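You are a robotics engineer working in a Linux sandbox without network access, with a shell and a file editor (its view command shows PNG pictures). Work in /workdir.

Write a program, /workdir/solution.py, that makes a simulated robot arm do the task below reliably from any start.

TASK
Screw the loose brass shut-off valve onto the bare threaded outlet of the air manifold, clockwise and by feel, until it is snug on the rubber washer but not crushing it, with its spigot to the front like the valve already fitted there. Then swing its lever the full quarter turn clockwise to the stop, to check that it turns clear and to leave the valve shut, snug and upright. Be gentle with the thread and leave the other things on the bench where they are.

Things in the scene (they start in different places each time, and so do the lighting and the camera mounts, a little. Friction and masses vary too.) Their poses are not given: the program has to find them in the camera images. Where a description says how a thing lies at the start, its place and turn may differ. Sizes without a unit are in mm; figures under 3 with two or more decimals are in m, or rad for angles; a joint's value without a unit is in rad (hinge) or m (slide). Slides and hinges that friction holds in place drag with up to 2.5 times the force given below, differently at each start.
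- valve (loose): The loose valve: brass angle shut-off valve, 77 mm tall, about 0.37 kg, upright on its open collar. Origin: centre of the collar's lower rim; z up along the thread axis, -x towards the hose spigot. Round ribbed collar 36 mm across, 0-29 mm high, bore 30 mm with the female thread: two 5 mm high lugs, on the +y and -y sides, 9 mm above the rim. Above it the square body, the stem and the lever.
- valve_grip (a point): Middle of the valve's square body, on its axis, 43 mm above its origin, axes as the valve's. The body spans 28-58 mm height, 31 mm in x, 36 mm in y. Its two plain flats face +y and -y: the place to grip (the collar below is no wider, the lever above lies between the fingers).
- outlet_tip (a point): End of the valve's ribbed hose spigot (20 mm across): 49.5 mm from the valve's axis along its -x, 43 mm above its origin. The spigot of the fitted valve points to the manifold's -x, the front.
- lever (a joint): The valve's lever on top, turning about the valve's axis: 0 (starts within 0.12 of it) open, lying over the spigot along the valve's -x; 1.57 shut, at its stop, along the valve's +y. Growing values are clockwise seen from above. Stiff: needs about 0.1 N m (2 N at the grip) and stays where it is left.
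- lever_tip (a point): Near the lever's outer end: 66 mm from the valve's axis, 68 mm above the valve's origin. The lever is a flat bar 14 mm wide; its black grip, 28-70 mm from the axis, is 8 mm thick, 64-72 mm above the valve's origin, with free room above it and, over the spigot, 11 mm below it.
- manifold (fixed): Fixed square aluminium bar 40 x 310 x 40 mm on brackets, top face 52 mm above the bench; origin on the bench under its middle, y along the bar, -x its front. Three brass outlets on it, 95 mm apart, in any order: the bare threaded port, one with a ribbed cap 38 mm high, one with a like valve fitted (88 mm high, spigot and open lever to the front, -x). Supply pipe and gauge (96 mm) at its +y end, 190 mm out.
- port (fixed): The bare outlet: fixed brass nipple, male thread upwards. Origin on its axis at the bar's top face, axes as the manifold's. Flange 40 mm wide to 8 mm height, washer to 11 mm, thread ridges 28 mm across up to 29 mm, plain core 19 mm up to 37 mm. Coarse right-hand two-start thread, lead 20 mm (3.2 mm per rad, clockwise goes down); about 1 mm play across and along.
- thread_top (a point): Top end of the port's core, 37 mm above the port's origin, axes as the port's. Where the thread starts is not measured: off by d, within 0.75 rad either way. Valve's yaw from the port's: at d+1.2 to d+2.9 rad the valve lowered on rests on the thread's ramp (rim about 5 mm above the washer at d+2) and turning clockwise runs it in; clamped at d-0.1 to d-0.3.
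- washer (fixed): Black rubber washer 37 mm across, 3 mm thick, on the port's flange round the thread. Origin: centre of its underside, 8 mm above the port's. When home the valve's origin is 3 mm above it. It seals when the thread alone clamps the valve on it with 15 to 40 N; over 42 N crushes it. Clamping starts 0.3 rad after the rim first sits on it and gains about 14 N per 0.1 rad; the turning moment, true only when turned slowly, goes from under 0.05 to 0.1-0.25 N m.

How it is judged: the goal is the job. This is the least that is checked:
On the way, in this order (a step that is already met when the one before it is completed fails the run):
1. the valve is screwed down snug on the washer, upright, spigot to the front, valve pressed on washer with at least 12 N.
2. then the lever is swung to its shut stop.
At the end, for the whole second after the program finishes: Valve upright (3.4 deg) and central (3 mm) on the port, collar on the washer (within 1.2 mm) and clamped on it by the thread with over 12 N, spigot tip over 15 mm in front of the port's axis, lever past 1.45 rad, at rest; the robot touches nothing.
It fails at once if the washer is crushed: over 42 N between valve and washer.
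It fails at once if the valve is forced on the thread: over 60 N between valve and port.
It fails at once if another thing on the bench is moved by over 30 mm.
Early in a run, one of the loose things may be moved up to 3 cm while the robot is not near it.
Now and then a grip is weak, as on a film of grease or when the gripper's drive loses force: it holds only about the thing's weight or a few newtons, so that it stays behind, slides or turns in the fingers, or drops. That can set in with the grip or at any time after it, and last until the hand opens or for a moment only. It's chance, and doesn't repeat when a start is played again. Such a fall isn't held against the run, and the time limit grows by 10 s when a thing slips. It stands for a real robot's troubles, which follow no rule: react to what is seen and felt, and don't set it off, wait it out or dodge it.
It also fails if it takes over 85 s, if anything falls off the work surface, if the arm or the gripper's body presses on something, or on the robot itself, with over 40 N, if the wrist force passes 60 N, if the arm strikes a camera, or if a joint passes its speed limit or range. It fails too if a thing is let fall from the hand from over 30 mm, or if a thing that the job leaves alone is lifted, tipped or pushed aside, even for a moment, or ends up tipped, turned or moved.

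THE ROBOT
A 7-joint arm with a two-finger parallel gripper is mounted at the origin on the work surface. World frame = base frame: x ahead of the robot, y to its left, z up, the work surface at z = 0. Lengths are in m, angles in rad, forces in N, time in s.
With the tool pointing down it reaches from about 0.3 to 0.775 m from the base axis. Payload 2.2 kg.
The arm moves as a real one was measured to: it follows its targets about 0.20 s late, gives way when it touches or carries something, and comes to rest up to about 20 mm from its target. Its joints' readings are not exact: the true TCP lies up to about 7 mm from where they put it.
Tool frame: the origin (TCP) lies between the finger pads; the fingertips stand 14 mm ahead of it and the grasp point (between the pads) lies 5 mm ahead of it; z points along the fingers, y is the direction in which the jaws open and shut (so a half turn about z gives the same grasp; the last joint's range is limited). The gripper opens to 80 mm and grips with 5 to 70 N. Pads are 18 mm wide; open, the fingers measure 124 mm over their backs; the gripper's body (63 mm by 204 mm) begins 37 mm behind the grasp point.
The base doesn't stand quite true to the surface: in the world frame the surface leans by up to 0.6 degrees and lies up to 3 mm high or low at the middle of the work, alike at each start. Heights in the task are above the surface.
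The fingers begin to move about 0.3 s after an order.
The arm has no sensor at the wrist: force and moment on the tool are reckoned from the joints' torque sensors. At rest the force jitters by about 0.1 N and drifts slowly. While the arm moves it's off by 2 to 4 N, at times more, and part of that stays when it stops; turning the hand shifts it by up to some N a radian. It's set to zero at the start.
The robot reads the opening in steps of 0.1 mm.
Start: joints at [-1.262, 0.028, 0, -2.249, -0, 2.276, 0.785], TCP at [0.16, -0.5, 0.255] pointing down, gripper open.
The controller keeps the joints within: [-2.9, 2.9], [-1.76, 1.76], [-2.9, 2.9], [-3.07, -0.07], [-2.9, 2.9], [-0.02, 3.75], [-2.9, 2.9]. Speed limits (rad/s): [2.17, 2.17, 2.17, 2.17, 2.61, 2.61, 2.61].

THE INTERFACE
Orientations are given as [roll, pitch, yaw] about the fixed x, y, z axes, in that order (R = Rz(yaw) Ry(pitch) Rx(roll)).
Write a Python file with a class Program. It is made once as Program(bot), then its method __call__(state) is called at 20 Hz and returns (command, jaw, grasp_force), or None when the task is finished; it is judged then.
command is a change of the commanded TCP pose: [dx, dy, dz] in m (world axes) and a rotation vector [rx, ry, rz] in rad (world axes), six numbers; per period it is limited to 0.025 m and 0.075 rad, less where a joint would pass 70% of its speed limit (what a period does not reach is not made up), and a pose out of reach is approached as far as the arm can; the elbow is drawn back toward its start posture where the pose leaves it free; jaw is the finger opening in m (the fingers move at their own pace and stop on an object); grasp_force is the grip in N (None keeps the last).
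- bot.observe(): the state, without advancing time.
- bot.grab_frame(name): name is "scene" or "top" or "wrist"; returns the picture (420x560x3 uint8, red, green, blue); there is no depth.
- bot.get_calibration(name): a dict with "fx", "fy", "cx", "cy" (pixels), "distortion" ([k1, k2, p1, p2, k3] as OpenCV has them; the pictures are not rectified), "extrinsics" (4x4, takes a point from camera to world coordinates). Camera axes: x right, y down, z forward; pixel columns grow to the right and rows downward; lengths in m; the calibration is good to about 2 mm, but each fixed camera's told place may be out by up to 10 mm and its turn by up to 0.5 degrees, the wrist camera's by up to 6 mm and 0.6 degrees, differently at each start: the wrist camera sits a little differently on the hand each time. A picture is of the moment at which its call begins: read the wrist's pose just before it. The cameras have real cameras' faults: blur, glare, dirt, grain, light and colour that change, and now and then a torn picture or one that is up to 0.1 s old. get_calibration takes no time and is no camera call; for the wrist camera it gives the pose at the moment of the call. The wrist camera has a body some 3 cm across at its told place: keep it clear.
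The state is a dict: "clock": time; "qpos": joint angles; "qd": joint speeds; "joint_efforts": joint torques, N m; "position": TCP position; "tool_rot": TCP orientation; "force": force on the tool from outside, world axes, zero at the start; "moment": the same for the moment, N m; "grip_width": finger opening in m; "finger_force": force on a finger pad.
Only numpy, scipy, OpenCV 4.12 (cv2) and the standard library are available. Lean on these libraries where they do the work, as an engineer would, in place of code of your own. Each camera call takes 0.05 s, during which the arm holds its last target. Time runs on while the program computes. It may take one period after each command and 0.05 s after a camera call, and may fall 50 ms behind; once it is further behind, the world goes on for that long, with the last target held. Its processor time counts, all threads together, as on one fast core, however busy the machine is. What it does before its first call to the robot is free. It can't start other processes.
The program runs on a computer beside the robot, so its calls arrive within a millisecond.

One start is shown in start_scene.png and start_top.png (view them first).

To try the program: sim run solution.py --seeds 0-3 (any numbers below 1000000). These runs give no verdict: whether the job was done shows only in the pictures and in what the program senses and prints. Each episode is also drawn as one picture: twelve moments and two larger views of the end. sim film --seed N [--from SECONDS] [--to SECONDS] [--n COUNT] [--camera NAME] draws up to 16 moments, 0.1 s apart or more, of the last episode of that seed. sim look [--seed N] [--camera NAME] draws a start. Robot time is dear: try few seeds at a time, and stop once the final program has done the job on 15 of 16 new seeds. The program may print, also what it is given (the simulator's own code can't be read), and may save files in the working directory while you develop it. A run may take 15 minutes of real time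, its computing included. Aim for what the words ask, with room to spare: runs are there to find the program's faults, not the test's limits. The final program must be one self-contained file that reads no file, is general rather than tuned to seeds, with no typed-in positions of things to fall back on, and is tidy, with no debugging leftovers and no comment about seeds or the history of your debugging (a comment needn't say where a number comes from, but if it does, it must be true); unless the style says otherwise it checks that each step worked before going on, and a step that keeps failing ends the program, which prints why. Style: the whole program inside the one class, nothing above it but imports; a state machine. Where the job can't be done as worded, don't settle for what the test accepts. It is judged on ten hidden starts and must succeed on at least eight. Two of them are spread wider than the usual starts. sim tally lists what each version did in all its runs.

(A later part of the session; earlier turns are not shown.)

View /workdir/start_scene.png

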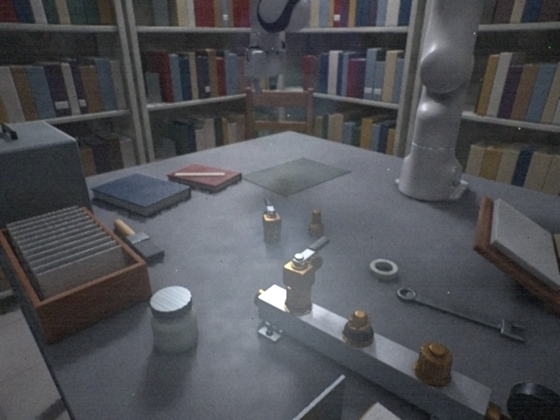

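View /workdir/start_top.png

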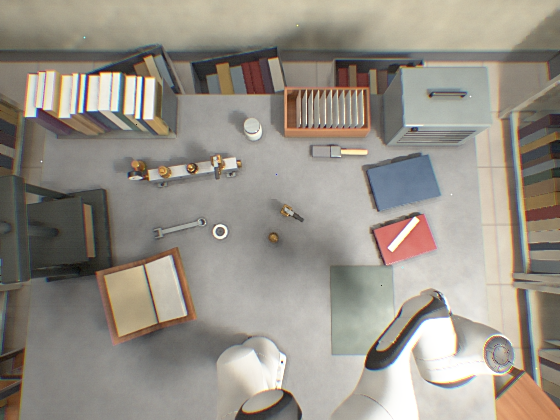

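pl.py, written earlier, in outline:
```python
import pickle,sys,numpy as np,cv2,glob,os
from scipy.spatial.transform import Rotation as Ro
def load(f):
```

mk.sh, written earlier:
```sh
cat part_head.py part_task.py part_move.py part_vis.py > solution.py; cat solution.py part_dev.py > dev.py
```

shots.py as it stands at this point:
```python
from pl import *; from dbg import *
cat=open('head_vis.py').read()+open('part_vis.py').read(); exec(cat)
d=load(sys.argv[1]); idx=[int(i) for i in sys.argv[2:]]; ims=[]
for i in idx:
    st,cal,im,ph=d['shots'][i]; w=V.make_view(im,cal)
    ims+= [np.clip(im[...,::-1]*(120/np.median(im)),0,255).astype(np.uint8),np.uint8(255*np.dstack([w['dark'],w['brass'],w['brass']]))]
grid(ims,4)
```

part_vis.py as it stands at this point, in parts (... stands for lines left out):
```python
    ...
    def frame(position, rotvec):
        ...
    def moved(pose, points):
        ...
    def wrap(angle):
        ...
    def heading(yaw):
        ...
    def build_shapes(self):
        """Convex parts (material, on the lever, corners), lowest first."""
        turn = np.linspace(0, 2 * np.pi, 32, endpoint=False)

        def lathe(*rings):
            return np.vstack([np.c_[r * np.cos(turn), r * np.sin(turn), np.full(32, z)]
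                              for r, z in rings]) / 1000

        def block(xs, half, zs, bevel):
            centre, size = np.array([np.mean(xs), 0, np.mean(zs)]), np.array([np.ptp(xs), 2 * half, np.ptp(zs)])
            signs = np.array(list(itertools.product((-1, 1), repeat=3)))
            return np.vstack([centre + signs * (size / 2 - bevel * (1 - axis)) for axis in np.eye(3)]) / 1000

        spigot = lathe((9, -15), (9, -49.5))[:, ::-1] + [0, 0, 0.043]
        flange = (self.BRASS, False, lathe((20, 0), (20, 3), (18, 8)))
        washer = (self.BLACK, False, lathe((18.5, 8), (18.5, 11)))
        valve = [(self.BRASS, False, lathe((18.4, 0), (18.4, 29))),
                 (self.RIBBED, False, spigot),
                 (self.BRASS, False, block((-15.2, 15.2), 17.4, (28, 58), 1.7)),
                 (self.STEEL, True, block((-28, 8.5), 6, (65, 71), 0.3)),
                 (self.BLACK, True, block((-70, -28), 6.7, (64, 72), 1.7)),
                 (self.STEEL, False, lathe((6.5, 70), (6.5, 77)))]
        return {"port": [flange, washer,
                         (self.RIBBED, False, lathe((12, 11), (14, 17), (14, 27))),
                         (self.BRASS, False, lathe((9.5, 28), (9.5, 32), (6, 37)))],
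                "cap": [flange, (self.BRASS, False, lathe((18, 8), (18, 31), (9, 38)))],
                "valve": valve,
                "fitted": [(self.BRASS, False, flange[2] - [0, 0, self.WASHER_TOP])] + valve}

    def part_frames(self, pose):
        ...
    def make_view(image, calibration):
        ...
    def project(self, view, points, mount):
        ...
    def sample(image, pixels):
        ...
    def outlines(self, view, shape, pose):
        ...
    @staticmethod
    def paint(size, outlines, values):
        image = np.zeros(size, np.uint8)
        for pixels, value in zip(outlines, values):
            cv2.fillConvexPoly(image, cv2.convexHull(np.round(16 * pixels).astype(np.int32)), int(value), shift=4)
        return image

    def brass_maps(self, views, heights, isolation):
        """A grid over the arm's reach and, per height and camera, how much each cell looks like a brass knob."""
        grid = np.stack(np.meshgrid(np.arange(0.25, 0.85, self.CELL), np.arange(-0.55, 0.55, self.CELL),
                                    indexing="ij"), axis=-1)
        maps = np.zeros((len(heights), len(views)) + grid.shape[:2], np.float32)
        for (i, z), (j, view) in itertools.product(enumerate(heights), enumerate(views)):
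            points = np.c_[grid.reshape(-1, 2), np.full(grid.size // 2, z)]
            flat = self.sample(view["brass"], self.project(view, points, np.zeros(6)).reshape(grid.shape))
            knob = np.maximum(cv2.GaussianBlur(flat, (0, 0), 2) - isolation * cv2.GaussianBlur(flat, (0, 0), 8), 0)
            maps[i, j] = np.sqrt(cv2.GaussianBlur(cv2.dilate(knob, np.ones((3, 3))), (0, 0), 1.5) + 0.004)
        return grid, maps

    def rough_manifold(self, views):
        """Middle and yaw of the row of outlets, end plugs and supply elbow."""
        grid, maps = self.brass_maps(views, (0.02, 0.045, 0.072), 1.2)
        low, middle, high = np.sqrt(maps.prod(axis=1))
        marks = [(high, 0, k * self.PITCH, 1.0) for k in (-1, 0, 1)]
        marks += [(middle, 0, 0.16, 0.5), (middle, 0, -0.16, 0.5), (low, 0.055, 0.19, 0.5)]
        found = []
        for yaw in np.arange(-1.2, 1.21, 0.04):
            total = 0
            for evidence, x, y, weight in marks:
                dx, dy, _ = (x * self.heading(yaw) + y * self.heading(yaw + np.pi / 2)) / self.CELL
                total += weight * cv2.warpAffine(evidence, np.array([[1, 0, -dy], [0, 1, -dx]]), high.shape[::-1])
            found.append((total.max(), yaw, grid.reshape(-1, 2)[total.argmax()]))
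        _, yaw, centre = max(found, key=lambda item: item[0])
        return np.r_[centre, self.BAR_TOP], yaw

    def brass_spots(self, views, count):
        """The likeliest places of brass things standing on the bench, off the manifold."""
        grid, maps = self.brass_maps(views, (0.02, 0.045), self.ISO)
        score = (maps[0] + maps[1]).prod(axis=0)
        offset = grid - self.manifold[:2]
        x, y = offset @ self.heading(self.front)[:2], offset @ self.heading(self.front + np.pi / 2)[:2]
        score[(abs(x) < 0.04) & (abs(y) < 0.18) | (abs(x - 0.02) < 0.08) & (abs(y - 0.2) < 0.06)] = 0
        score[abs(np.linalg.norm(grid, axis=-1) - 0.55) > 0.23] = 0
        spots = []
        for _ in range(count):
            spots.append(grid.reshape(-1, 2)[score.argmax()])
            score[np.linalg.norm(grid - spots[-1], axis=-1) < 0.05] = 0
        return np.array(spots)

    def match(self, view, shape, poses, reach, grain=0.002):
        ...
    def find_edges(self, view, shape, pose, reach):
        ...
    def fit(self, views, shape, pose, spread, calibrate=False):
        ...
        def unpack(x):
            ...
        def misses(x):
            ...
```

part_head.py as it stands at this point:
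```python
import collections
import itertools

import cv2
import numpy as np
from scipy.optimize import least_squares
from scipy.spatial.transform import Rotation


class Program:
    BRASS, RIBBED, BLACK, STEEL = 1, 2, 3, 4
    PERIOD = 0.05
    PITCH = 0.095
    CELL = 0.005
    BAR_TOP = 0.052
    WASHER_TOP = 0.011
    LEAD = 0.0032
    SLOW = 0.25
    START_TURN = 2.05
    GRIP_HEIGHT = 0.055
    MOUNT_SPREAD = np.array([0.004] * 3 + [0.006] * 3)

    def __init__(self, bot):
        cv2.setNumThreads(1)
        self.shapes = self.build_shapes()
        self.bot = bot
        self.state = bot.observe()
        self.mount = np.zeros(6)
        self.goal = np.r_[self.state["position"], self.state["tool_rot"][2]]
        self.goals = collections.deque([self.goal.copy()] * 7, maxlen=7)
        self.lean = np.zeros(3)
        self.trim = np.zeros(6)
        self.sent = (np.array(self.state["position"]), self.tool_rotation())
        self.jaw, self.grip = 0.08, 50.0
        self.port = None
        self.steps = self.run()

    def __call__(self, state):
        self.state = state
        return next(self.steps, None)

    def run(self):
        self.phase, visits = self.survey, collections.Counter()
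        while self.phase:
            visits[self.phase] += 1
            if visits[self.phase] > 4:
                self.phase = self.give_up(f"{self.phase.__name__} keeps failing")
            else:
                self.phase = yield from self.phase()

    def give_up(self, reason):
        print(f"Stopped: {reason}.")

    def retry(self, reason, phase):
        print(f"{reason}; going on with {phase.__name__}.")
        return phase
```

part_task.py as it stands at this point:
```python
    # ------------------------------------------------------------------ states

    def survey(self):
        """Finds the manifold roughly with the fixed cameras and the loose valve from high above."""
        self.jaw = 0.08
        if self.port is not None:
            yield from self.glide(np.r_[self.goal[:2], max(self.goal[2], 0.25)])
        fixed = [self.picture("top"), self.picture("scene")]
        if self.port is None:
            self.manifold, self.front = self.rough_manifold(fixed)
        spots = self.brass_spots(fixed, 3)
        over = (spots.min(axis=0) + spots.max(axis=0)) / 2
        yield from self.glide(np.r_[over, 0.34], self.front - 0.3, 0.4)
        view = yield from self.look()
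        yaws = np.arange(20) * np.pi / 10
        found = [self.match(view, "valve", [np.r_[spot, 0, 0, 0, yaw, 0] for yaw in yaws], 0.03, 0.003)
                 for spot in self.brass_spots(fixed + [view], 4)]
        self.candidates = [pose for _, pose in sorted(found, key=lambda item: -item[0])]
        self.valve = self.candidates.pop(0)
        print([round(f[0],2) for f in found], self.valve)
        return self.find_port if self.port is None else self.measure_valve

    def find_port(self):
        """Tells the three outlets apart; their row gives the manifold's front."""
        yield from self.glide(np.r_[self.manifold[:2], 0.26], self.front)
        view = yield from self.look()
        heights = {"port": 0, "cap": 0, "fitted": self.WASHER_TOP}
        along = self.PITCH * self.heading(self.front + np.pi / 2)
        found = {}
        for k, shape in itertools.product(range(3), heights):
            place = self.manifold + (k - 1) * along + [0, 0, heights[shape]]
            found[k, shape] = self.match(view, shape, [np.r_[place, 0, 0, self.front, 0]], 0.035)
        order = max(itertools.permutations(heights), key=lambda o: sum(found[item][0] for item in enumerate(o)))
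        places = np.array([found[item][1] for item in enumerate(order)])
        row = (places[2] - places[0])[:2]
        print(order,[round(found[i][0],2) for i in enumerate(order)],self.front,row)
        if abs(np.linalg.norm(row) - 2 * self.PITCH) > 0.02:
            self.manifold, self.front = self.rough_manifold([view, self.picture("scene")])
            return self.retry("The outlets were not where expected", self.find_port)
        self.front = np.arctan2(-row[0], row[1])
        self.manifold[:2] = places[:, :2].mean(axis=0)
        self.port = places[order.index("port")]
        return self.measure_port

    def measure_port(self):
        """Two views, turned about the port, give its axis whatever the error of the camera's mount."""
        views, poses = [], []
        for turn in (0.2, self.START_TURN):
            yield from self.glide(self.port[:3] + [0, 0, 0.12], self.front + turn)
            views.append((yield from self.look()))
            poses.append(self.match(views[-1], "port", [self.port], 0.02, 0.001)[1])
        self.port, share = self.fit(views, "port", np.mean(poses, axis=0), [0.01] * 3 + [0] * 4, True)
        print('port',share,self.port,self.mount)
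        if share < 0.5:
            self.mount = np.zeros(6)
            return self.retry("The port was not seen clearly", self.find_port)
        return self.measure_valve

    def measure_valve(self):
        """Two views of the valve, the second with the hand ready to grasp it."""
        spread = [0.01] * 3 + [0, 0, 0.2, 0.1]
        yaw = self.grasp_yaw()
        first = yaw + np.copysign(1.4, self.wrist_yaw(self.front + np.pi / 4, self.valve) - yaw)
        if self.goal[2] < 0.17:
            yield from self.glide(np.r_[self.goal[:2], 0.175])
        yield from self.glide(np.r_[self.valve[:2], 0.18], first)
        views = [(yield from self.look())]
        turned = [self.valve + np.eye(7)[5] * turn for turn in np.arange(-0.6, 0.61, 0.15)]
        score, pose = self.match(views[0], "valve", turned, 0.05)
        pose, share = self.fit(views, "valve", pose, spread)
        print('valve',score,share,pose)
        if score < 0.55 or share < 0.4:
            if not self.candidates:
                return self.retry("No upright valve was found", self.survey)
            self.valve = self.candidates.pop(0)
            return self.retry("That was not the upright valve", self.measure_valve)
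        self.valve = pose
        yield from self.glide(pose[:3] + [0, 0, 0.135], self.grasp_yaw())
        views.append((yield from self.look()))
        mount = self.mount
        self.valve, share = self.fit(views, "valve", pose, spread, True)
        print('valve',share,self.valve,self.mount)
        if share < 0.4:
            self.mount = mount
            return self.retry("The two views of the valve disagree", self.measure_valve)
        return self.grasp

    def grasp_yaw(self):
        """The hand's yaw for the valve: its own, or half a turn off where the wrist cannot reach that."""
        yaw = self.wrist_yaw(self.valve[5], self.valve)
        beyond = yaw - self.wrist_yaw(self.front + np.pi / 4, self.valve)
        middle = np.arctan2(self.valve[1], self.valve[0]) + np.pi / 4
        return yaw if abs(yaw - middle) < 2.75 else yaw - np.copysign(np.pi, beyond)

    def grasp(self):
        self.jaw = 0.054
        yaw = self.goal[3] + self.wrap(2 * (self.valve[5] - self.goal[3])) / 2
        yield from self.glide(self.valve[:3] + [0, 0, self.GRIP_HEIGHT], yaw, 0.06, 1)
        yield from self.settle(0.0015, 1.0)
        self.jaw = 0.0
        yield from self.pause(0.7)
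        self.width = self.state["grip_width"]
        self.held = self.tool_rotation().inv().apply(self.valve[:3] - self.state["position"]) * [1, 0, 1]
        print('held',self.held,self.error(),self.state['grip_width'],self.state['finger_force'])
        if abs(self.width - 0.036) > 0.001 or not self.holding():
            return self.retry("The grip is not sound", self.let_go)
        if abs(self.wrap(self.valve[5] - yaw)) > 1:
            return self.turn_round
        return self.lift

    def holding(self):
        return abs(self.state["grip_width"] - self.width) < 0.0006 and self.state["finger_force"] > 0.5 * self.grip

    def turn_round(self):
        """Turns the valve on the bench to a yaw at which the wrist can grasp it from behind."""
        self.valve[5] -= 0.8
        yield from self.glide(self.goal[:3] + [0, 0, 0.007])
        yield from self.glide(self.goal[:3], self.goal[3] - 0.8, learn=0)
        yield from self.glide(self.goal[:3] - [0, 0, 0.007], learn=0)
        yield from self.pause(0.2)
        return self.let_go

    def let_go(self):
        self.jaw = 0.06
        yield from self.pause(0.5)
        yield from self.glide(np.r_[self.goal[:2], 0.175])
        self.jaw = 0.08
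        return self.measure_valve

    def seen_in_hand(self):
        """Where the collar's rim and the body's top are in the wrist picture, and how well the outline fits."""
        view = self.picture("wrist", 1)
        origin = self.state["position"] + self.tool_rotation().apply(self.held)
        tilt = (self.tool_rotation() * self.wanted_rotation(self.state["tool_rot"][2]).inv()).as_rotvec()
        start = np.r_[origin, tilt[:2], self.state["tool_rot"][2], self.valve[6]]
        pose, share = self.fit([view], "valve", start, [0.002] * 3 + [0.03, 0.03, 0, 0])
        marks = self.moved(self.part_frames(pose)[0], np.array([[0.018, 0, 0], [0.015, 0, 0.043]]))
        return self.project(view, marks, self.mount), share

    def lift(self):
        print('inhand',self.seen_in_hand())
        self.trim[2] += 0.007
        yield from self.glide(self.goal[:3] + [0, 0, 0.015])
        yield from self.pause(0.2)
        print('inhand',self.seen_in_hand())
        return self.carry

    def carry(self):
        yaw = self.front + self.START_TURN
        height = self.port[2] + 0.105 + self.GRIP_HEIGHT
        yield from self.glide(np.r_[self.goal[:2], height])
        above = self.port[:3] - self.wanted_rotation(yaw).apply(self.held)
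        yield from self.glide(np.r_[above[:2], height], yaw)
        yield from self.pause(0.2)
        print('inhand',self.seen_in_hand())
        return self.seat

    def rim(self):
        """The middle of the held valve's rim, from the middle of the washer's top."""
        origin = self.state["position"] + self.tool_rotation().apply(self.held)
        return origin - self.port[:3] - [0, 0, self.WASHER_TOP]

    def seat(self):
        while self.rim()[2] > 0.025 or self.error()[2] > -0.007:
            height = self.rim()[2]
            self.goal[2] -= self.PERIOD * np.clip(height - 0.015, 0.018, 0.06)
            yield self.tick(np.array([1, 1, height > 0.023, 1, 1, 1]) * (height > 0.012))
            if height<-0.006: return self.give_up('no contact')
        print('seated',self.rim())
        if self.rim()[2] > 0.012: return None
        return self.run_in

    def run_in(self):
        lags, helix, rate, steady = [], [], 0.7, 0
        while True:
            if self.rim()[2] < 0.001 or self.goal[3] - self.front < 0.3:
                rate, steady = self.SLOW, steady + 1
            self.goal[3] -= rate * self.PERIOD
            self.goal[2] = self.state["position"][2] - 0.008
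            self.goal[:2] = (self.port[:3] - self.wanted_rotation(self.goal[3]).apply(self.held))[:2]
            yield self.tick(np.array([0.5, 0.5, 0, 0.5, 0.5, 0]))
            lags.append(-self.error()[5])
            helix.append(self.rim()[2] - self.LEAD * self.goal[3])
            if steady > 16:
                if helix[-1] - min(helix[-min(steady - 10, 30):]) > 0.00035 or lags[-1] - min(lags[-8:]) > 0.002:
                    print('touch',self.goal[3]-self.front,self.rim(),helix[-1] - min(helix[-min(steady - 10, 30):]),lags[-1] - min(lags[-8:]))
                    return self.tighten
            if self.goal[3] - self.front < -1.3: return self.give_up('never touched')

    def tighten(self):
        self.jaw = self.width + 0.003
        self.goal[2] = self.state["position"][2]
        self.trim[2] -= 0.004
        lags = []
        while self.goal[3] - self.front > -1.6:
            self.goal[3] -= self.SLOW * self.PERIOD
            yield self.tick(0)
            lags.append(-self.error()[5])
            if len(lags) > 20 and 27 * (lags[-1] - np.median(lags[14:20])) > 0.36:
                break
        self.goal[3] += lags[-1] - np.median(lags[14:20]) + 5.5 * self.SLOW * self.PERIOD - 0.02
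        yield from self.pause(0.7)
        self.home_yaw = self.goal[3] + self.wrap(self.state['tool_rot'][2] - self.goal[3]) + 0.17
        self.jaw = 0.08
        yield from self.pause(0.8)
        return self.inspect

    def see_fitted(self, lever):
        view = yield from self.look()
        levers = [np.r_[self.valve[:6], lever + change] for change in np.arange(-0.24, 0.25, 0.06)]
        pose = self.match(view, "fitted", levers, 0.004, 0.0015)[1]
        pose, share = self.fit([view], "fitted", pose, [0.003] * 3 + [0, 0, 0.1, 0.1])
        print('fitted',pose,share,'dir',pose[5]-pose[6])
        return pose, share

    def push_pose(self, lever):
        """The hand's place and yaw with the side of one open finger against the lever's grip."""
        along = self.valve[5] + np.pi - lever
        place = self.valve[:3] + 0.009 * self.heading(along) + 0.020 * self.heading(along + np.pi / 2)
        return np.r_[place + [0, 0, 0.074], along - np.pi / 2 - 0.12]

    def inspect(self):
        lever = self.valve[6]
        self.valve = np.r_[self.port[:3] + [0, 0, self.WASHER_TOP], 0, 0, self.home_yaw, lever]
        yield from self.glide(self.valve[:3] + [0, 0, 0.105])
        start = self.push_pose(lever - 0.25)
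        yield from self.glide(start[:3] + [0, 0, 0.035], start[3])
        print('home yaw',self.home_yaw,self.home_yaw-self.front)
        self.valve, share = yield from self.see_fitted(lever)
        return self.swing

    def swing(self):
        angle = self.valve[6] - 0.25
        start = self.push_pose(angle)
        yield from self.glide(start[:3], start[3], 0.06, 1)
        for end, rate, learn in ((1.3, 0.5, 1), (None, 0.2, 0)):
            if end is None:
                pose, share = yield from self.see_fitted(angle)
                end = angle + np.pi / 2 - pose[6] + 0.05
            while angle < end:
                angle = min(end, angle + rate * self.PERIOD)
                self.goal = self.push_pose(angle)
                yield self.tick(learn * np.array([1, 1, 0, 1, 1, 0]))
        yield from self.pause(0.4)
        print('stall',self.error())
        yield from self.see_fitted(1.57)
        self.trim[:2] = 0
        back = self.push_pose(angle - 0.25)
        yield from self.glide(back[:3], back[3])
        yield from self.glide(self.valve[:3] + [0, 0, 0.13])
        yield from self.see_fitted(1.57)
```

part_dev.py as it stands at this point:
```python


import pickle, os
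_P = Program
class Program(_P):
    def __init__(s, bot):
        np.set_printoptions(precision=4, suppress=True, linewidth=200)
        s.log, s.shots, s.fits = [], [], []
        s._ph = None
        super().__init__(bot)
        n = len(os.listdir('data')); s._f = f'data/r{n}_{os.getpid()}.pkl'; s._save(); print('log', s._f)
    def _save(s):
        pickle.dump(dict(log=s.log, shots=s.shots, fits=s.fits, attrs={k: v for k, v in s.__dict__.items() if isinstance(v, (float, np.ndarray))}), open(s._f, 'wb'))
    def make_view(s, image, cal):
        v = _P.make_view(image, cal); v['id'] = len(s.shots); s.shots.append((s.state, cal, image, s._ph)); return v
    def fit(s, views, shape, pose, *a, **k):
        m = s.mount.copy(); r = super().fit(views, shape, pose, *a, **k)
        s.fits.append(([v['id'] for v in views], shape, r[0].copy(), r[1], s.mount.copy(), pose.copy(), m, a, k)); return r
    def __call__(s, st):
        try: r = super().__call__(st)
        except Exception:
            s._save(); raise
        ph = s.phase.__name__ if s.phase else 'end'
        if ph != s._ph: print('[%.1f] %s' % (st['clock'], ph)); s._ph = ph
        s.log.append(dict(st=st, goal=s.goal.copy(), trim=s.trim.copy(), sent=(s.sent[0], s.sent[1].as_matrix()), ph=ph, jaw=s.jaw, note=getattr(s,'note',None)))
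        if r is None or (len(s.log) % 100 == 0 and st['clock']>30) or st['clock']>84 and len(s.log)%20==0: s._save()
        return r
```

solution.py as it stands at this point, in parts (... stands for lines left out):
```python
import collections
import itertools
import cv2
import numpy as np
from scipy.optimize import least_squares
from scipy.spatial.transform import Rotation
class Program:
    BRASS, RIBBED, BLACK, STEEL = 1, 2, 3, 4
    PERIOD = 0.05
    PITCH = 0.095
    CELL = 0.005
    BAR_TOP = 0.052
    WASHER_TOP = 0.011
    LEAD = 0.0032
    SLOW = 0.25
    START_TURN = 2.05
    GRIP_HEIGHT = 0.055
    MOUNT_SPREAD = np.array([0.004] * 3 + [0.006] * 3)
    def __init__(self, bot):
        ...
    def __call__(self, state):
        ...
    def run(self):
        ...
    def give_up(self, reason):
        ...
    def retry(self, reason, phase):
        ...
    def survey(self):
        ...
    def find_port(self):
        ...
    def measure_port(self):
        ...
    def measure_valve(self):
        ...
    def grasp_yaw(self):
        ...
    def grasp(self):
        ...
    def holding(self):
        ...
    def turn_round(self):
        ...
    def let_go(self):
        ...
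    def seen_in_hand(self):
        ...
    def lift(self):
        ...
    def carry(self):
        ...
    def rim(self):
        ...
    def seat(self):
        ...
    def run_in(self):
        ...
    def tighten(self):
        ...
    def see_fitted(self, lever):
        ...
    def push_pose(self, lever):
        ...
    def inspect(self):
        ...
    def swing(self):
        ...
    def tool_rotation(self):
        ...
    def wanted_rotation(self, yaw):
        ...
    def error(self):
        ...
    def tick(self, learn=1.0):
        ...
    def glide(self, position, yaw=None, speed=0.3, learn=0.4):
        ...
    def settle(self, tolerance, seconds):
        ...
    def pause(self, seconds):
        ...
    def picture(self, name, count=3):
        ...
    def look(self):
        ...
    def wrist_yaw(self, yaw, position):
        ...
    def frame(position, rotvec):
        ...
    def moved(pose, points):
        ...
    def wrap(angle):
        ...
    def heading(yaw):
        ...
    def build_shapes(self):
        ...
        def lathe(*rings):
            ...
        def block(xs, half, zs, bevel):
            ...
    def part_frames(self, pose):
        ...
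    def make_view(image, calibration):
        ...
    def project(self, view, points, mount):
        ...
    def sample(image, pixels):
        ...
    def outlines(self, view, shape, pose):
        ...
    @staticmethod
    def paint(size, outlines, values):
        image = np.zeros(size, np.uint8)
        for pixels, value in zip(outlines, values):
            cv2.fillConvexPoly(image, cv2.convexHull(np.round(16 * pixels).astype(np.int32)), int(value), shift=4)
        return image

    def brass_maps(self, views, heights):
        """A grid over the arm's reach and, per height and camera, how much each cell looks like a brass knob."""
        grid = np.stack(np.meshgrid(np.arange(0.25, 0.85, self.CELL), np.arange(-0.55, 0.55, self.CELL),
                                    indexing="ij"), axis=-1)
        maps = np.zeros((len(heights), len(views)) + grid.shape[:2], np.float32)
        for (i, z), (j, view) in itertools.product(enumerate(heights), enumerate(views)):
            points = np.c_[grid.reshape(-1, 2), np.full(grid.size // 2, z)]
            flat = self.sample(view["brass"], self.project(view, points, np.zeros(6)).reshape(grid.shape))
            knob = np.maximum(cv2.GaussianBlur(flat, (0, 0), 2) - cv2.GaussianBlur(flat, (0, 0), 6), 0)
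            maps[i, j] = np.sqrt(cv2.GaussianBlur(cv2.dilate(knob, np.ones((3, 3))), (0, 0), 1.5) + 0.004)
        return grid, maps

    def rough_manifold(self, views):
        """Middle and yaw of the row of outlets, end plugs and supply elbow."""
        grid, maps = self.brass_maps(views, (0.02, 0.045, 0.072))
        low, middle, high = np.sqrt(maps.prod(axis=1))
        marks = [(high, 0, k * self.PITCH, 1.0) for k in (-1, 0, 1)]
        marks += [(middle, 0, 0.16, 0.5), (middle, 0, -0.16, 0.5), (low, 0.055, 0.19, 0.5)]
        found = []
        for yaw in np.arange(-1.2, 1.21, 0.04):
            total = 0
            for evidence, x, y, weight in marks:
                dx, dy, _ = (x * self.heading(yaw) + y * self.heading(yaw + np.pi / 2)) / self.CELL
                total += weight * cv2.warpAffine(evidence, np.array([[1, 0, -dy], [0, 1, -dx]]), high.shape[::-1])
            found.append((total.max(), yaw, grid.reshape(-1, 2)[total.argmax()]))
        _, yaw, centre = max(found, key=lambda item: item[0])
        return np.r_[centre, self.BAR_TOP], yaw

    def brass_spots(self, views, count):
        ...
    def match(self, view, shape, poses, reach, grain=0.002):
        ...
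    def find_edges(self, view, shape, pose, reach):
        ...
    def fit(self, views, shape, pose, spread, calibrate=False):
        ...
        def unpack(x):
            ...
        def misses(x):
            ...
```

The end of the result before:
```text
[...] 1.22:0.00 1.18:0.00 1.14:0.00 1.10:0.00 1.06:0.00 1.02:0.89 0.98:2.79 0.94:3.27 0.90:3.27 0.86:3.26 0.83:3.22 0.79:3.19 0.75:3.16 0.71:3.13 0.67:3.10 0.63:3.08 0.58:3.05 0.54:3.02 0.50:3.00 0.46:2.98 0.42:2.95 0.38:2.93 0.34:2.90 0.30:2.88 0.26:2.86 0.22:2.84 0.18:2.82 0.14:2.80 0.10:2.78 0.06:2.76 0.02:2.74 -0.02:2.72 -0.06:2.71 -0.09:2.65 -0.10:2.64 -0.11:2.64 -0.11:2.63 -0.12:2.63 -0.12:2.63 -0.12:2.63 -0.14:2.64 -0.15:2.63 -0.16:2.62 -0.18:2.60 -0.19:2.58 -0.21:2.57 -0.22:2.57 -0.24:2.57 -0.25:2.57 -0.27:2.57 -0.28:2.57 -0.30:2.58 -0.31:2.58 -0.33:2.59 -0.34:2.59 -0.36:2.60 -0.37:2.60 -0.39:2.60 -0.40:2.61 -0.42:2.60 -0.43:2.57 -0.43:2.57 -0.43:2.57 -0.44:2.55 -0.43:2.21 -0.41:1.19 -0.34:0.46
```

```bash
cd /workdir; python3 - <<'E'
s=open('part_vis.py').read()
s=s.replace("def brass_maps(self, views, heights, isolation):","def brass_maps(self, views, heights):").replace("- isolation * cv2","- 1.2 * cv2").replace("(0.02, 0.045, 0.072), 1.2)","(0.02, 0.045, 0.072))").replace(", self.ISO)",")")
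s=s.replace('(self.RIBBED, False, spigot)','(self.BRASS, False, spigot)').replace("lathe((9, -15), (9, -49.5))","lathe((9.5, -15), (9.5, -43), (8, -48.5))")
open('part_vis.py','w').write(s)
s=open('part_head.py').read().replace("    SLOW = 0.25\n","    TURN_RATE = 0.3\n    WRIST_STIFFNESS = 27.0\n    SNUG = 0.36\n"); open('part_head.py','w').write(s)
s=open('part_task.py').read()
a=s.index("        spots = self.brass_spots(fixed, 3)"); b=s.index("        self.candidates = ")
s=s[:a]+'''        spots = self.brass_spots(fixed, 3)
        over = np.roll(spots, self.visits[self.survey] - 1, axis=0)[:2].mean(axis=0) + [0.04, 0]
        yield from self.glide(np.r_[over * min(1, 0.62 / np.linalg.norm(over)), 0.39], 0.0, 0.4)
        view = yield from self.look()
        closer = self.brass_spots([view], 3)
        spots = [*closer, *(spot for spot in spots if np.linalg.norm(closer - spot, axis=1).min() > 0.035)]
        yaws = np.arange(20) * np.pi / 10
        found = [self.match(view, "valve", [np.r_[spot, 0, 0, 0, yaw, 0] for yaw in yaws], 0.03, 0.003)
                 for spot in spots]
'''+s[b:]
a=s.index("    def seen_in_hand")
s=s[:a]+'''    def seen_in_hand(self):
        """The rim's place in the tool's frame as the wrist camera sees it, and how well the outline fits."""
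        view = self.picture("wrist", 1)
        rotation, yaw = self.tool_rotation(), self.state["tool_rot"][2]
        tilt = (rotation * self.wanted_rotation(yaw).inv()).as_rotvec()
        start = np.r_[self.state["position"] + rotation.apply(self.held), tilt[:2], yaw, self.valve[6]]
        pose, share = self.fit([view], "valve", start, [0.001] * 3 + [0.04, 0.04, 0, 0])
        marks = self.moved(self.part_frames(pose)[0], np.array([[0.018, 0, 0], [0.015, 0, 0.028]]))
        return self.project(view, marks, self.mount), share

    def slipped(self):
        marks, share = self.seen_in_hand()
        print('inhand',(marks-self.grasp_marks).ravel(),share,self.grasp_share)
        return not self.holding() or abs(marks - self.grasp_marks)[0].max() > 4 or share < 0.5 * self.grasp_share

    def lift(self):
        self.grasp_marks, self.grasp_share = self.seen_in_hand()
        self.pick_up = self.goal.copy()
        self.trim[2] += self.SAG
        yield from self.glide(self.goal[:3] + [0, 0, 0.016])
        yield from self.pause(0.3)
        if self.slipped():
            return self.retry("The valve slipped on lifting", self.put_back)
        return self.carry

    def put_back(self):
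        """Stands the valve where it came from, for a fresh grip."""
        if np.linalg.norm((self.goal - self.pick_up)[:2]) > 0.01:
            yield from self.glide(np.r_[self.goal[:2], self.carry_height() + 0.01])
            yield from self.glide(np.r_[self.pick_up[:2], self.goal[2]], self.pick_up[3])
        if self.state["grip_width"] < 0.005:
            self.trim[2] -= self.SAG
            return self.retry("The valve is gone from the hand", self.survey)
        yield from self.lower(self.pick_up[2] + 0.02, self.pick_up[2] - 0.002)
        self.trim[2] -= self.SAG
        return self.let_go

    def carry_height(self):
        return self.port[2] + 0.105 + self.GRIP_HEIGHT

    def over_port(self, yaw):
        """The hand's x and y that put the held valve's rim on the port's axis."""
        return (self.port[:3] - self.wanted_rotation(yaw).apply(self.held))[:2]

    def carry(self):
        yaw = self.front + self.START_TURN
        yield from self.glide(np.r_[self.goal[:2], self.carry_height()])
        if self.holding():
            yield from self.glide(np.r_[self.over_port(yaw), self.carry_height()], yaw)
            yield from self.pause(0.2)
        if self.slipped():
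            return self.retry("The valve slipped on the way", self.put_back)
        return self.seat

    def washer_level(self):
        """The hand's height with the held valve's rim on the washer."""
        return self.port[2] + self.WASHER_TOP + self.held[2]

    def lower(self, slow_from, floor):
        """Lowers the hand, slowly from the given height, until it is held up or at the floor. True if held up."""
        errors = collections.deque(maxlen=20)
        while self.state["position"][2] > floor:
            above = self.state["position"][2] - slow_from
            self.goal[2] -= self.PERIOD * np.clip(above, 0.018, 0.07)
            yield self.tick(np.array([1, 1, above > 0.005, 1, 1, 1]) * (above > -0.012))
            errors.append(self.error()[2] + self.trim[2])
            if above < 0 and errors[-1] < np.median(errors) - 0.006:
                self.trim[2] = np.median(errors)
                self.goal[2] = self.state["position"][2] - 0.004
                return True
        return False

    def rim_height(self):
        return self.state["position"][2] - self.washer_level()

    def seat(self):
        """Lowers the valve over the port until its lugs rest on the thread's ramp."""
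        landed = yield from self.lower(self.washer_level() + 0.026, self.washer_level() - 0.008)
        print('seated',self.rim_height(),self.error())
        if not landed or not self.holding():
            return self.give_up("the valve did not land on the thread")
        return self.feel_for_bore if self.rim_height() > 0.0115 else self.run_in

    def feel_for_bore(self):
        """The rim has caught on the thread's top: circles, pressing lightly, until it drops."""
        centre, caught = self.goal[:2].copy(), self.state["position"][2]
        self.goal[2] = caught - 0.008
        for i in range(110):
            self.goal[:2] = centre + min(0.001 + 0.00005 * i, 0.0045) * self.heading(0.2 * i)[:2]
            yield self.tick(np.array([1, 1, 0, 1, 1, 1]))
            if self.state["position"][2] < caught - 0.002:
                self.goal[:2] = self.state["position"][:2]
                print('dropped',i,self.goal[:2]-centre)
                return self.seat
        return self.retry("The valve does not go over the thread", self.put_back)

    def run_in(self):
        """Turns the valve down the thread, firmly held, until its rim sits on the washer."""
        start_yaw, start_z = self.goal[3], self.state["position"][2]
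        history = collections.deque(maxlen=24)
        while self.goal[3] - self.front > -1.0:
            self.goal[3] -= self.TURN_RATE * self.PERIOD
            self.goal[:2] = self.over_port(self.goal[3])
            self.goal[2] = start_z - self.LEAD * (start_yaw - self.goal[3]) - self.SAG - 0.002
            yield self.tick(np.array([0.5, 0.5, 0, 0.5, 0.5, 0]))
            if self.goal[3] - self.front > 1.7:
                continue
            history.append((self.state["position"][2] - self.LEAD * self.goal[3], self.torque()))
            stalled, drag = history[-1] - np.min(history, axis=0)
            if stalled > 0.00045 and drag > 0.015 or stalled > 0.00015 and drag > 0.1:
                print('touch',self.goal[3]-self.front,self.rim_height(),stalled,drag)
                return self.tighten
        return self.give_up("the valve never came down on the washer")

    def torque(self):
        """The clockwise moment at the wrist, with its own friction, from how far the hand lags a steady turn."""
        return -self.WRIST_STIFFNESS * self.error()[5]

    def tighten(self):
        """Slackens the jaws so that the valve lies flat, and turns on with them as a spanner until it is snug."""
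        self.jaw = self.width + 0.003
        self.goal[2] = self.state["position"][2]
        self.trim[2] -= self.SAG - 0.002
        torques = []
        while self.goal[3] - self.front > -1.45:
            self.goal[3] -= self.TURN_RATE * self.PERIOD
            yield self.tick(0)
            torques.append(self.torque())
            if len(torques) > 17 and torques[-1] - min(torques[10:]) > self.SNUG:
                break
        self.goal[3] += self.wrap(self.state["tool_rot"][2] - self.goal[3]) - self.trim[5]
        yield from self.pause(0.7)
        self.home_yaw = self.goal[3] + self.wrap(self.state['tool_rot'][2] - self.goal[3]) + 0.17
        self.jaw = 0.08
        yield from self.pause(0.8)
        lever = self.valve[6]
        self.valve = np.r_[self.port[:3] + [0, 0, self.WASHER_TOP], 0, 0, self.home_yaw, lever]
        print('home yaw',self.home_yaw,self.home_yaw-self.front)
        return self.inspect

    def see_fitted(self, lever):
        view = yield from self.look()
        levers = [np.r_[self.valve[:6], lever + change] for change in np.arange(-0.24, 0.25, 0.06)]
        pose = self.match(view, "fitted", levers, 0.004, 0.0015)[1]
        pose, share = self.fit([view], "fitted", pose, [0.003] * 3 + [0, 0, 0.1, 0.1])
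        print('fitted',pose,share,'dir',pose[5]-pose[6])
        return pose, share

    def push_pose(self, lever):
        """The hand's place and yaw with the side of one open finger against the lever's grip."""
        along = self.valve[5] + np.pi - lever
        place = self.valve[:3] + 0.009 * self.heading(along) + 0.020 * self.heading(along + np.pi / 2)
        return np.r_[place + [0, 0, 0.075], along - np.pi / 2 - 0.12]

    def inspect(self):
        yield from self.glide(self.valve[:3] + [0, 0, 0.105])
        start = self.push_pose(self.valve[6] - 0.3)
        yield from self.glide(start[:3] + [0, 0, 0.035], start[3])
        self.valve, share = yield from self.see_fitted(self.valve[6])
        return self.swing

    def swing(self):
        """Pushes the lever round with one finger until the force on it rises at the stop."""
        angle = self.valve[6] - 0.3
        start = self.push_pose(angle)
        yield from self.glide(start[:3], start[3], 0.05, 1)
        yield from self.settle(0.002, 0.6)
        forces = collections.deque(maxlen=12)
        while angle < np.pi / 2 + 0.2:
            angle += self.PERIOD * np.clip(2 * (1.45 - angle), 0.15, 0.5)
            self.goal = self.push_pose(angle)
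            yield self.tick(np.array([1, 1, 0.5, 1, 1, 0]))
            forces.append(self.state["finger_force"])
            if angle > 1.48 and forces[-1] > 1.15 * np.median(forces) + 0.2:
                break
        print('stop',angle,np.array(forces))
        back = self.push_pose(angle - 0.25)
        yield from self.glide(back[:3], back[3])
        yield from self.glide(self.valve[:3] + [0, 0, 0.13])
        yield from self.see_fitted(1.57)
'''
s=s.replace("        print('valve',share,self.valve,self.mount)\n","        print('valve',share,self.valve,self.mount,'portz',self.port[2]-self.valve[2])\n")
s=s.replace("            self.mount = np.zeros(6)\n            return self.retry(\"The port was not seen clearly\", self.find_port)\n","            self.mount = np.zeros(6)\n            return self.retry(\"The port was not seen clearly\", self.find_port)\n        self.port[2] -= 0.003\n")
open('part_task.py','w').write(s)
s=open('part_head.py').read().replace("self.phase, visits = self.survey, collections.Counter()","self.phase = self.survey").replace("visits[","self.visits[").replace("        self.port = None\n","        self.port = None\n        self.visits = collections.Counter()\n").replace("    SNUG","    SAG = 0.007\n    SNUG"); open('part_head.py','w').write(s)
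s=open('part_dev.py').read().replace("f'data/r{n}_{os.getpid()}.pkl'","f'data/r{os.getpid()}_.pkl'"); open('part_dev.py','w').write(s)
E
cat > tq.py <<'E'
from pl import *
P=[]
for f in sys.argv[1:]:
    d=load(f); t=d['t']; k=np.flatnonzero(d['ph']=='tighten')
    if not len(k): continue
    F=d['R'].inv().apply(d['force']); M=d['R'].inv().apply(d['moment']); fr=np.isin(d['ph'],['survey','find_port','measure_port','measure_valve'])
    A=np.c_[F,np.ones(len(F))]; X=np.linalg.lstsq(A[fr],M[fr],rcond=None)[0]; C=M-A@X
    i=np.clip(np.arange(k[0]-60,k[0]+100),0,len(t)-1); T=d['er'][i,2]*.027; T-=T[10]
    hel=d['position'][i,2]*1000-3.2*d['yaw'][i]; hel-=hel[10]
    P.append(('%s T red, -Cz green, ff/15 blue, helix black, Cx mag, Cy orange  r=%s'%(f,X.T[2,:2].round(3)),np.c_[T,-C[i,2],d['finger_force'][i]/15,hel/2,C[i,0],C[i,1]],(-.3,.7)))
plot(np.arange(-60,100)*.05,P,H=min(420,1900//len(P)))
E
sh mk.sh; time sim run dev.py --seeds 0-3 | tee out.txt; python3 tq.py $(grep -o 'data/r[0-9_]*.pkl' out.txt)
```

View /workdir/m.png

```text
seed 0: ran (51.97 s, 1.07 s of it while the program computed)
  peaks (forces smoothed over 0.04 s; joint_speed as a share of its limit): {'wrist_N': 7.66, 'joint_speed': 0.49}
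  printed:
    log data/r32614_.pkl
    [0.0] survey
    [0.55, 0.71, 0.47, 0.51] [ 0.5368 -0.1713  0.      0.      0.      5.969   0.    ]
    [3.1] find_port
    ('fitted', 'cap', 'port') [0.84, 0.94, 0.84] -0.2399999999999991 [0.0465 0.1903]
    [6.4] measure_port
    port 0.9947643979057592 [ 0.6065  0.1888  0.0576  0.      0.     -0.24    0.    ] [-0.002  -0.0042 -0.0005  0.0005 -0.0004  0.    ]
    [12.1] measure_valve
    valve 0.86365807056427 0.7751196172248804 [ 0.5463 -0.181   0.001   0.      0.      6.2474  0.1208]
    valve 0.7716701902748414 [ 0.5472 -0.1795  0.0017  0.      0.      6.2538  0.1245] [-0.0008 -0.0041 -0.0003  0.0072 -0.0045 -0.0016] portz 0.052894410017465796
    [16.5] grasp
    held [-0.0014  0.      0.0542] [-0.0013 -0.0001  0.0008  0.0002  0.0004 -0.0004] 0.035768 49.744699001312256
    [19.7] lift
    inhand [ 0.0786 -0.3964  0.0271 -0.0019] 0.7548076923076923 0.7163461538461539
    [20.4] carry
    inhand [ 0.0838 -0.4311 -0.0583  0.08  ] 0.6618357487922706 0.7163461538461539
    [23.5] seat
    seated 0.007486668890984288 [ 0.0005 -0.0005 -0.0066 -0.0008  0.0003  0.0002]
    [27.2] run_in
    touch -0.4099999999999959 0.0005106412889042122 0.0004562390534821187 0.05963060237720186
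    [35.4] tighten
    home yaw -0.9901481330309351 -0.7504465517249306
    [38.9] inspect
    fitted [ 0.607   0.1887  0.0659  0.      0.     -0.9051  0.1074] 0.7314814814814815 dir -1.012443120271328
    [41.9] swing
    stop 1.5914797976192228 [1.7972 1.798  1.7989 1.8012 1.8061 1.8124 1.8185 1.8241 1.8285 1.8324 1.8378 2.47  ]
    fitted [ 0.6071  0.1878  0.0657  0.      0.     -0.8992  1.5235] 0.7536764705882353 dir -2.4227399038408888
    [50.4] end
seed 1: ran (57.88 s, 1.52 s of it while the program computed)
  peaks (forces smoothed over 0.04 s; joint_speed as a share of its limit): {'wrist_N': 7.99, 'joint_speed': 0.49}
  printed:
    log data/r32613_.pkl
    [0.0] survey
    [0.53, 0.64, 0.45, 0.37, 0.0] [ 0.5567 -0.2918  0.      0.      0.      0.      0.    ]
    [3.2] find_port
    ('port', 'cap', 'fitted') [0.68, 0.92, 0.84] 0.040000000000001146 [-0.0098  0.1949]
    [7.1] measure_port
    port 0.8617021276595744 [0.631  0.0949 0.0575 0.     0.     0.04   0.    ] [ 0.0029 -0.0028 -0.      0.0009  0.0017  0.    ]
    [12.0] measure_valve
    valve 0.8269005417823792 0.755868544600939 [ 0.5653 -0.2872 -0.0029  0.      0.      0.0649  0.0135]
    valve 0.39669421487603307 [ 0.5653 -0.2861 -0.0023  0.      0.      0.0547  0.0173] [ 0.0018 -0.0027  0.0001  0.0071  0.0047  0.0013] portz 0.056844084760328525
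    The two views of the valve disagree; going on with measure_valve.
    valve 0.8317446112632751 0.7370892018779343 [ 0.5651 -0.2869 -0.0032  0.      0.      0.067   0.0165]
    valve 0.5714285714285714 [ 0.5653 -0.2837 -0.0032  0.      0.      0.0757  0.0136] [ 0.0023 -0.0037 -0.0004  0.0088  0.0025  0.0005] portz 0.05768578629750227
    [22.7] grasp
    held [-0.0019 -0.      0.0537] [-0.0019  0.0003  0.0013  0.0003  0.0004  0.0004] 0.035768 49.72944438457489
    [26.5] lift
    inhand [ 1.244  -2.6553  0.6192 -1.6963] 0.5492957746478874 0.5095238095238095
    [27.2] carry
    inhand [ 1.1978 -2.6895  1.0238  0.2439] 0.5619047619047619 0.5095238095238095
    [30.4] seat
    seated -2.9088988203265775e-05 [-0.0002 -0.     -0.007  -0.0005  0.0017  0.0004]
    [34.5] run_in
    touch 0.29500000000000487 -0.004574390208568813 0.0004776776537361027 0.08498738995838279
    [40.4] tighten
    home yaw 0.08107363764523814 0.030882197374565747
    [43.6] inspect
    fitted [0.6288 0.0961 0.0627 0.     0.     0.1489 0.0092] 0.6468842729970327 dir 0.1396815209332778
    [47.5] swing
    stop 1.6295021854572131 [1.2373 1.2374 1.233  1.2329 1.2417 1.2408 1.246  1.2446 1.2485 1.248  1.4848 2.0208]
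    fitted [0.6302 0.0965 0.0626 0.     0.     0.1555 1.5724] 0.6568265682656826 dir -1.416834483518299
    [56.3] end
seed 2: ran (62.22 s, 1.27 s of it while the program computed)
  peaks (forces smoothed over 0.04 s; joint_speed as a share of its limit): {'wrist_N': 8.44, 'joint_speed': 0.5}
  printed:
    log data/r32615_.pkl
    [0.0] survey
    [0.56, 0.82, 0.37, 0.27] [ 0.508  -0.198   0.      0.      0.      3.1416  0.    ]
    [3.2] find_port
    ('cap', 'fitted', 'port') [0.93, 0.88, 0.59] -0.19999999999999907 [0.0381 0.1883]
    [6.1] measure_port
    port 1.0 [ 0.5755  0.209   0.0555  0.      0.     -0.2     0.    ] [-0.0016 -0.0054 -0.0012  0.0006 -0.0007 -0.    ]
    [11.6] measure_valve
    valve 0.8393637537956238 0.6948356807511737 [ 0.5155 -0.1909 -0.003   0.      0.      3.2534  0.0498]
    valve 0.7348643006263048 [ 0.5144 -0.1884 -0.0013  0.      0.      3.259   0.0493] [-0.0004 -0.0056 -0.001   0.0092 -0.0041 -0.0014] portz 0.053854439305692975
    [17.1] grasp
    held [-0.0012 -0.      0.0541] [-0.0012  0.0002  0.0009 -0.0005  0.0007 -0.0066] 0.035768 49.868683218955994
    [20.3] turn_round
    [22.0] let_go
    [23.4] measure_valve
    valve 0.8870771527290344 0.8790697674418605 [ 0.5155 -0.1911 -0.0022  0.      0.      2.4458  0.0524]
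    valve 0.7484536082474227 [ 0.5141 -0.1905 -0.0011  0.      0.      2.4616  0.0551] [-0.0011 -0.0044 -0.0004  0.0129 -0.0064 -0.0021] portz 0.05365370496011008
    [27.9] grasp
    held [ 0.0011 -0.      0.0533] [-0.0013  0.0002  0.0017 -0.0008  0.0001  0.0004] 0.035768 49.968037605285645
    [31.7] lift
    inhand [-0.0053 -0.2404  0.0064 -0.1578] 0.8597285067873304 0.8721461187214612
    [32.4] carry
    inhand [0.0586 0.0039 0.0587 0.1332] 0.730593607305936 0.8721461187214612
    [35.5] seat
    seated 0.005380196860476805 [-0.0001  0.0006 -0.0062 -0.0017  0.002  -0.0009]
    [39.3] run_in
    touch 0.22000000000000447 0.0005169280960983791 0.0002723169614022025 0.10149478641451504
    [45.4] tighten
    home yaw -0.33512979064216275 -0.13543384207207435
    [48.9] inspect
    fitted [ 0.5745  0.2095  0.0622  0.      0.     -0.3308  0.0464] 0.6819571865443425 dir -0.3771850456657846
    [52.0] swing
    stop 1.5882681025326317 [1.4163 1.4288 1.442  1.4476 1.4468 1.4469 1.4474 1.4484 1.4497 1.5832 1.7963 1.9005]
    fitted [ 0.5761  0.2099  0.0628  0.      0.     -0.3231  1.5285] 0.6436363636363637 dir -1.8515409113349057
    [60.6] end
seed 3: ran (48.44 s, 0.89 s of it while the program computed)
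  peaks (forces smoothed over 0.04 s; joint_speed as a share of its limit): {'wrist_N': 7.57, 'joint_speed': 0.49}
  printed:
    log data/r32616_.pkl
    [0.0] survey
    [0.62, 0.9, 0.53, 0.24] [ 0.5717 -0.3517  0.      0.      0.      2.1991  0.    ]
    [2.9] find_port
    ('port', 'fitted', 'cap') [0.82, 0.91, 0.88] 0.040000000000001146 [-0.0013  0.1947]
    [6.6] measure_port
    port 0.9947916666666666 [0.6106 0.0921 0.0582 0.     0.     0.04   0.    ] [-0.0006 -0.001   0.0007 -0.0004 -0.0006 -0.0001]
    [11.5] measure_valve
    valve 0.8663411140441895 0.7534246575342466 [ 0.5739 -0.3428  0.0028  0.      0.      2.2824  0.0339]
    valve 0.7402862985685071 [ 0.5745 -0.3411  0.0027  0.      0.      2.3079  0.0499] [-0.001  -0.0006  0.0008  0.0109 -0.0011 -0.0001] portz 0.05253756001571144
    [17.1] grasp
    held [ 0.0006 -0.      0.056 ] [-0.0004  0.     -0.001   0.0025  0.0039 -0.0004] 0.035768 49.97419595718384
    [20.3] lift
    inhand [ 0.3074 -0.3794  0.1661 -0.2737] 0.5833333333333334 0.5691699604743083
    [21.0] carry
    inhand [ 0.6811 -0.3319  0.3327 -0.1581] 0.5198412698412699 0.5691699604743083
    [24.2] seat
    seated 0.003535772434949333 [-0.0011  0.0004 -0.0069 -0.0004  0.0002  0.0045]
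    [28.1] run_in
    touch 0.8500000000000058 -1.010870330757363e-05 0.00018472575509323463 0.10766465650117035
    [32.1] tighten
    home yaw 0.6014197789218518 0.5948159268599772
    [35.3] inspect
    fitted [0.609  0.0923 0.0651 0.     0.     0.6029 0.068 ] 0.7970149253731343 dir 0.5348874092597098
    [38.3] swing
    stop 1.6172080419323855 [1.5783 1.5788 1.5795 1.5806 1.5815 1.584  1.5855 1.5872 1.5898 1.592  1.5944 2.0661]
    fitted [0.6104 0.0929 0.0659 0.     0.     0.6037 1.5755] 0.7152777777777778 dir -0.97179118360449
    [46.9] end
seed 0 drawn, picture: /workdir/pics/film_15_0.png
seed 1 drawn, picture: /workdir/pics/film_15_1.png
seed 2 drawn, picture: /workdir/pics/film_15_2.png
seed 3 drawn, picture: /workdir/pics/film_15_3.png
4 run

real	1m50.719s
user	0m0.054s
sys	0m0.000s
```

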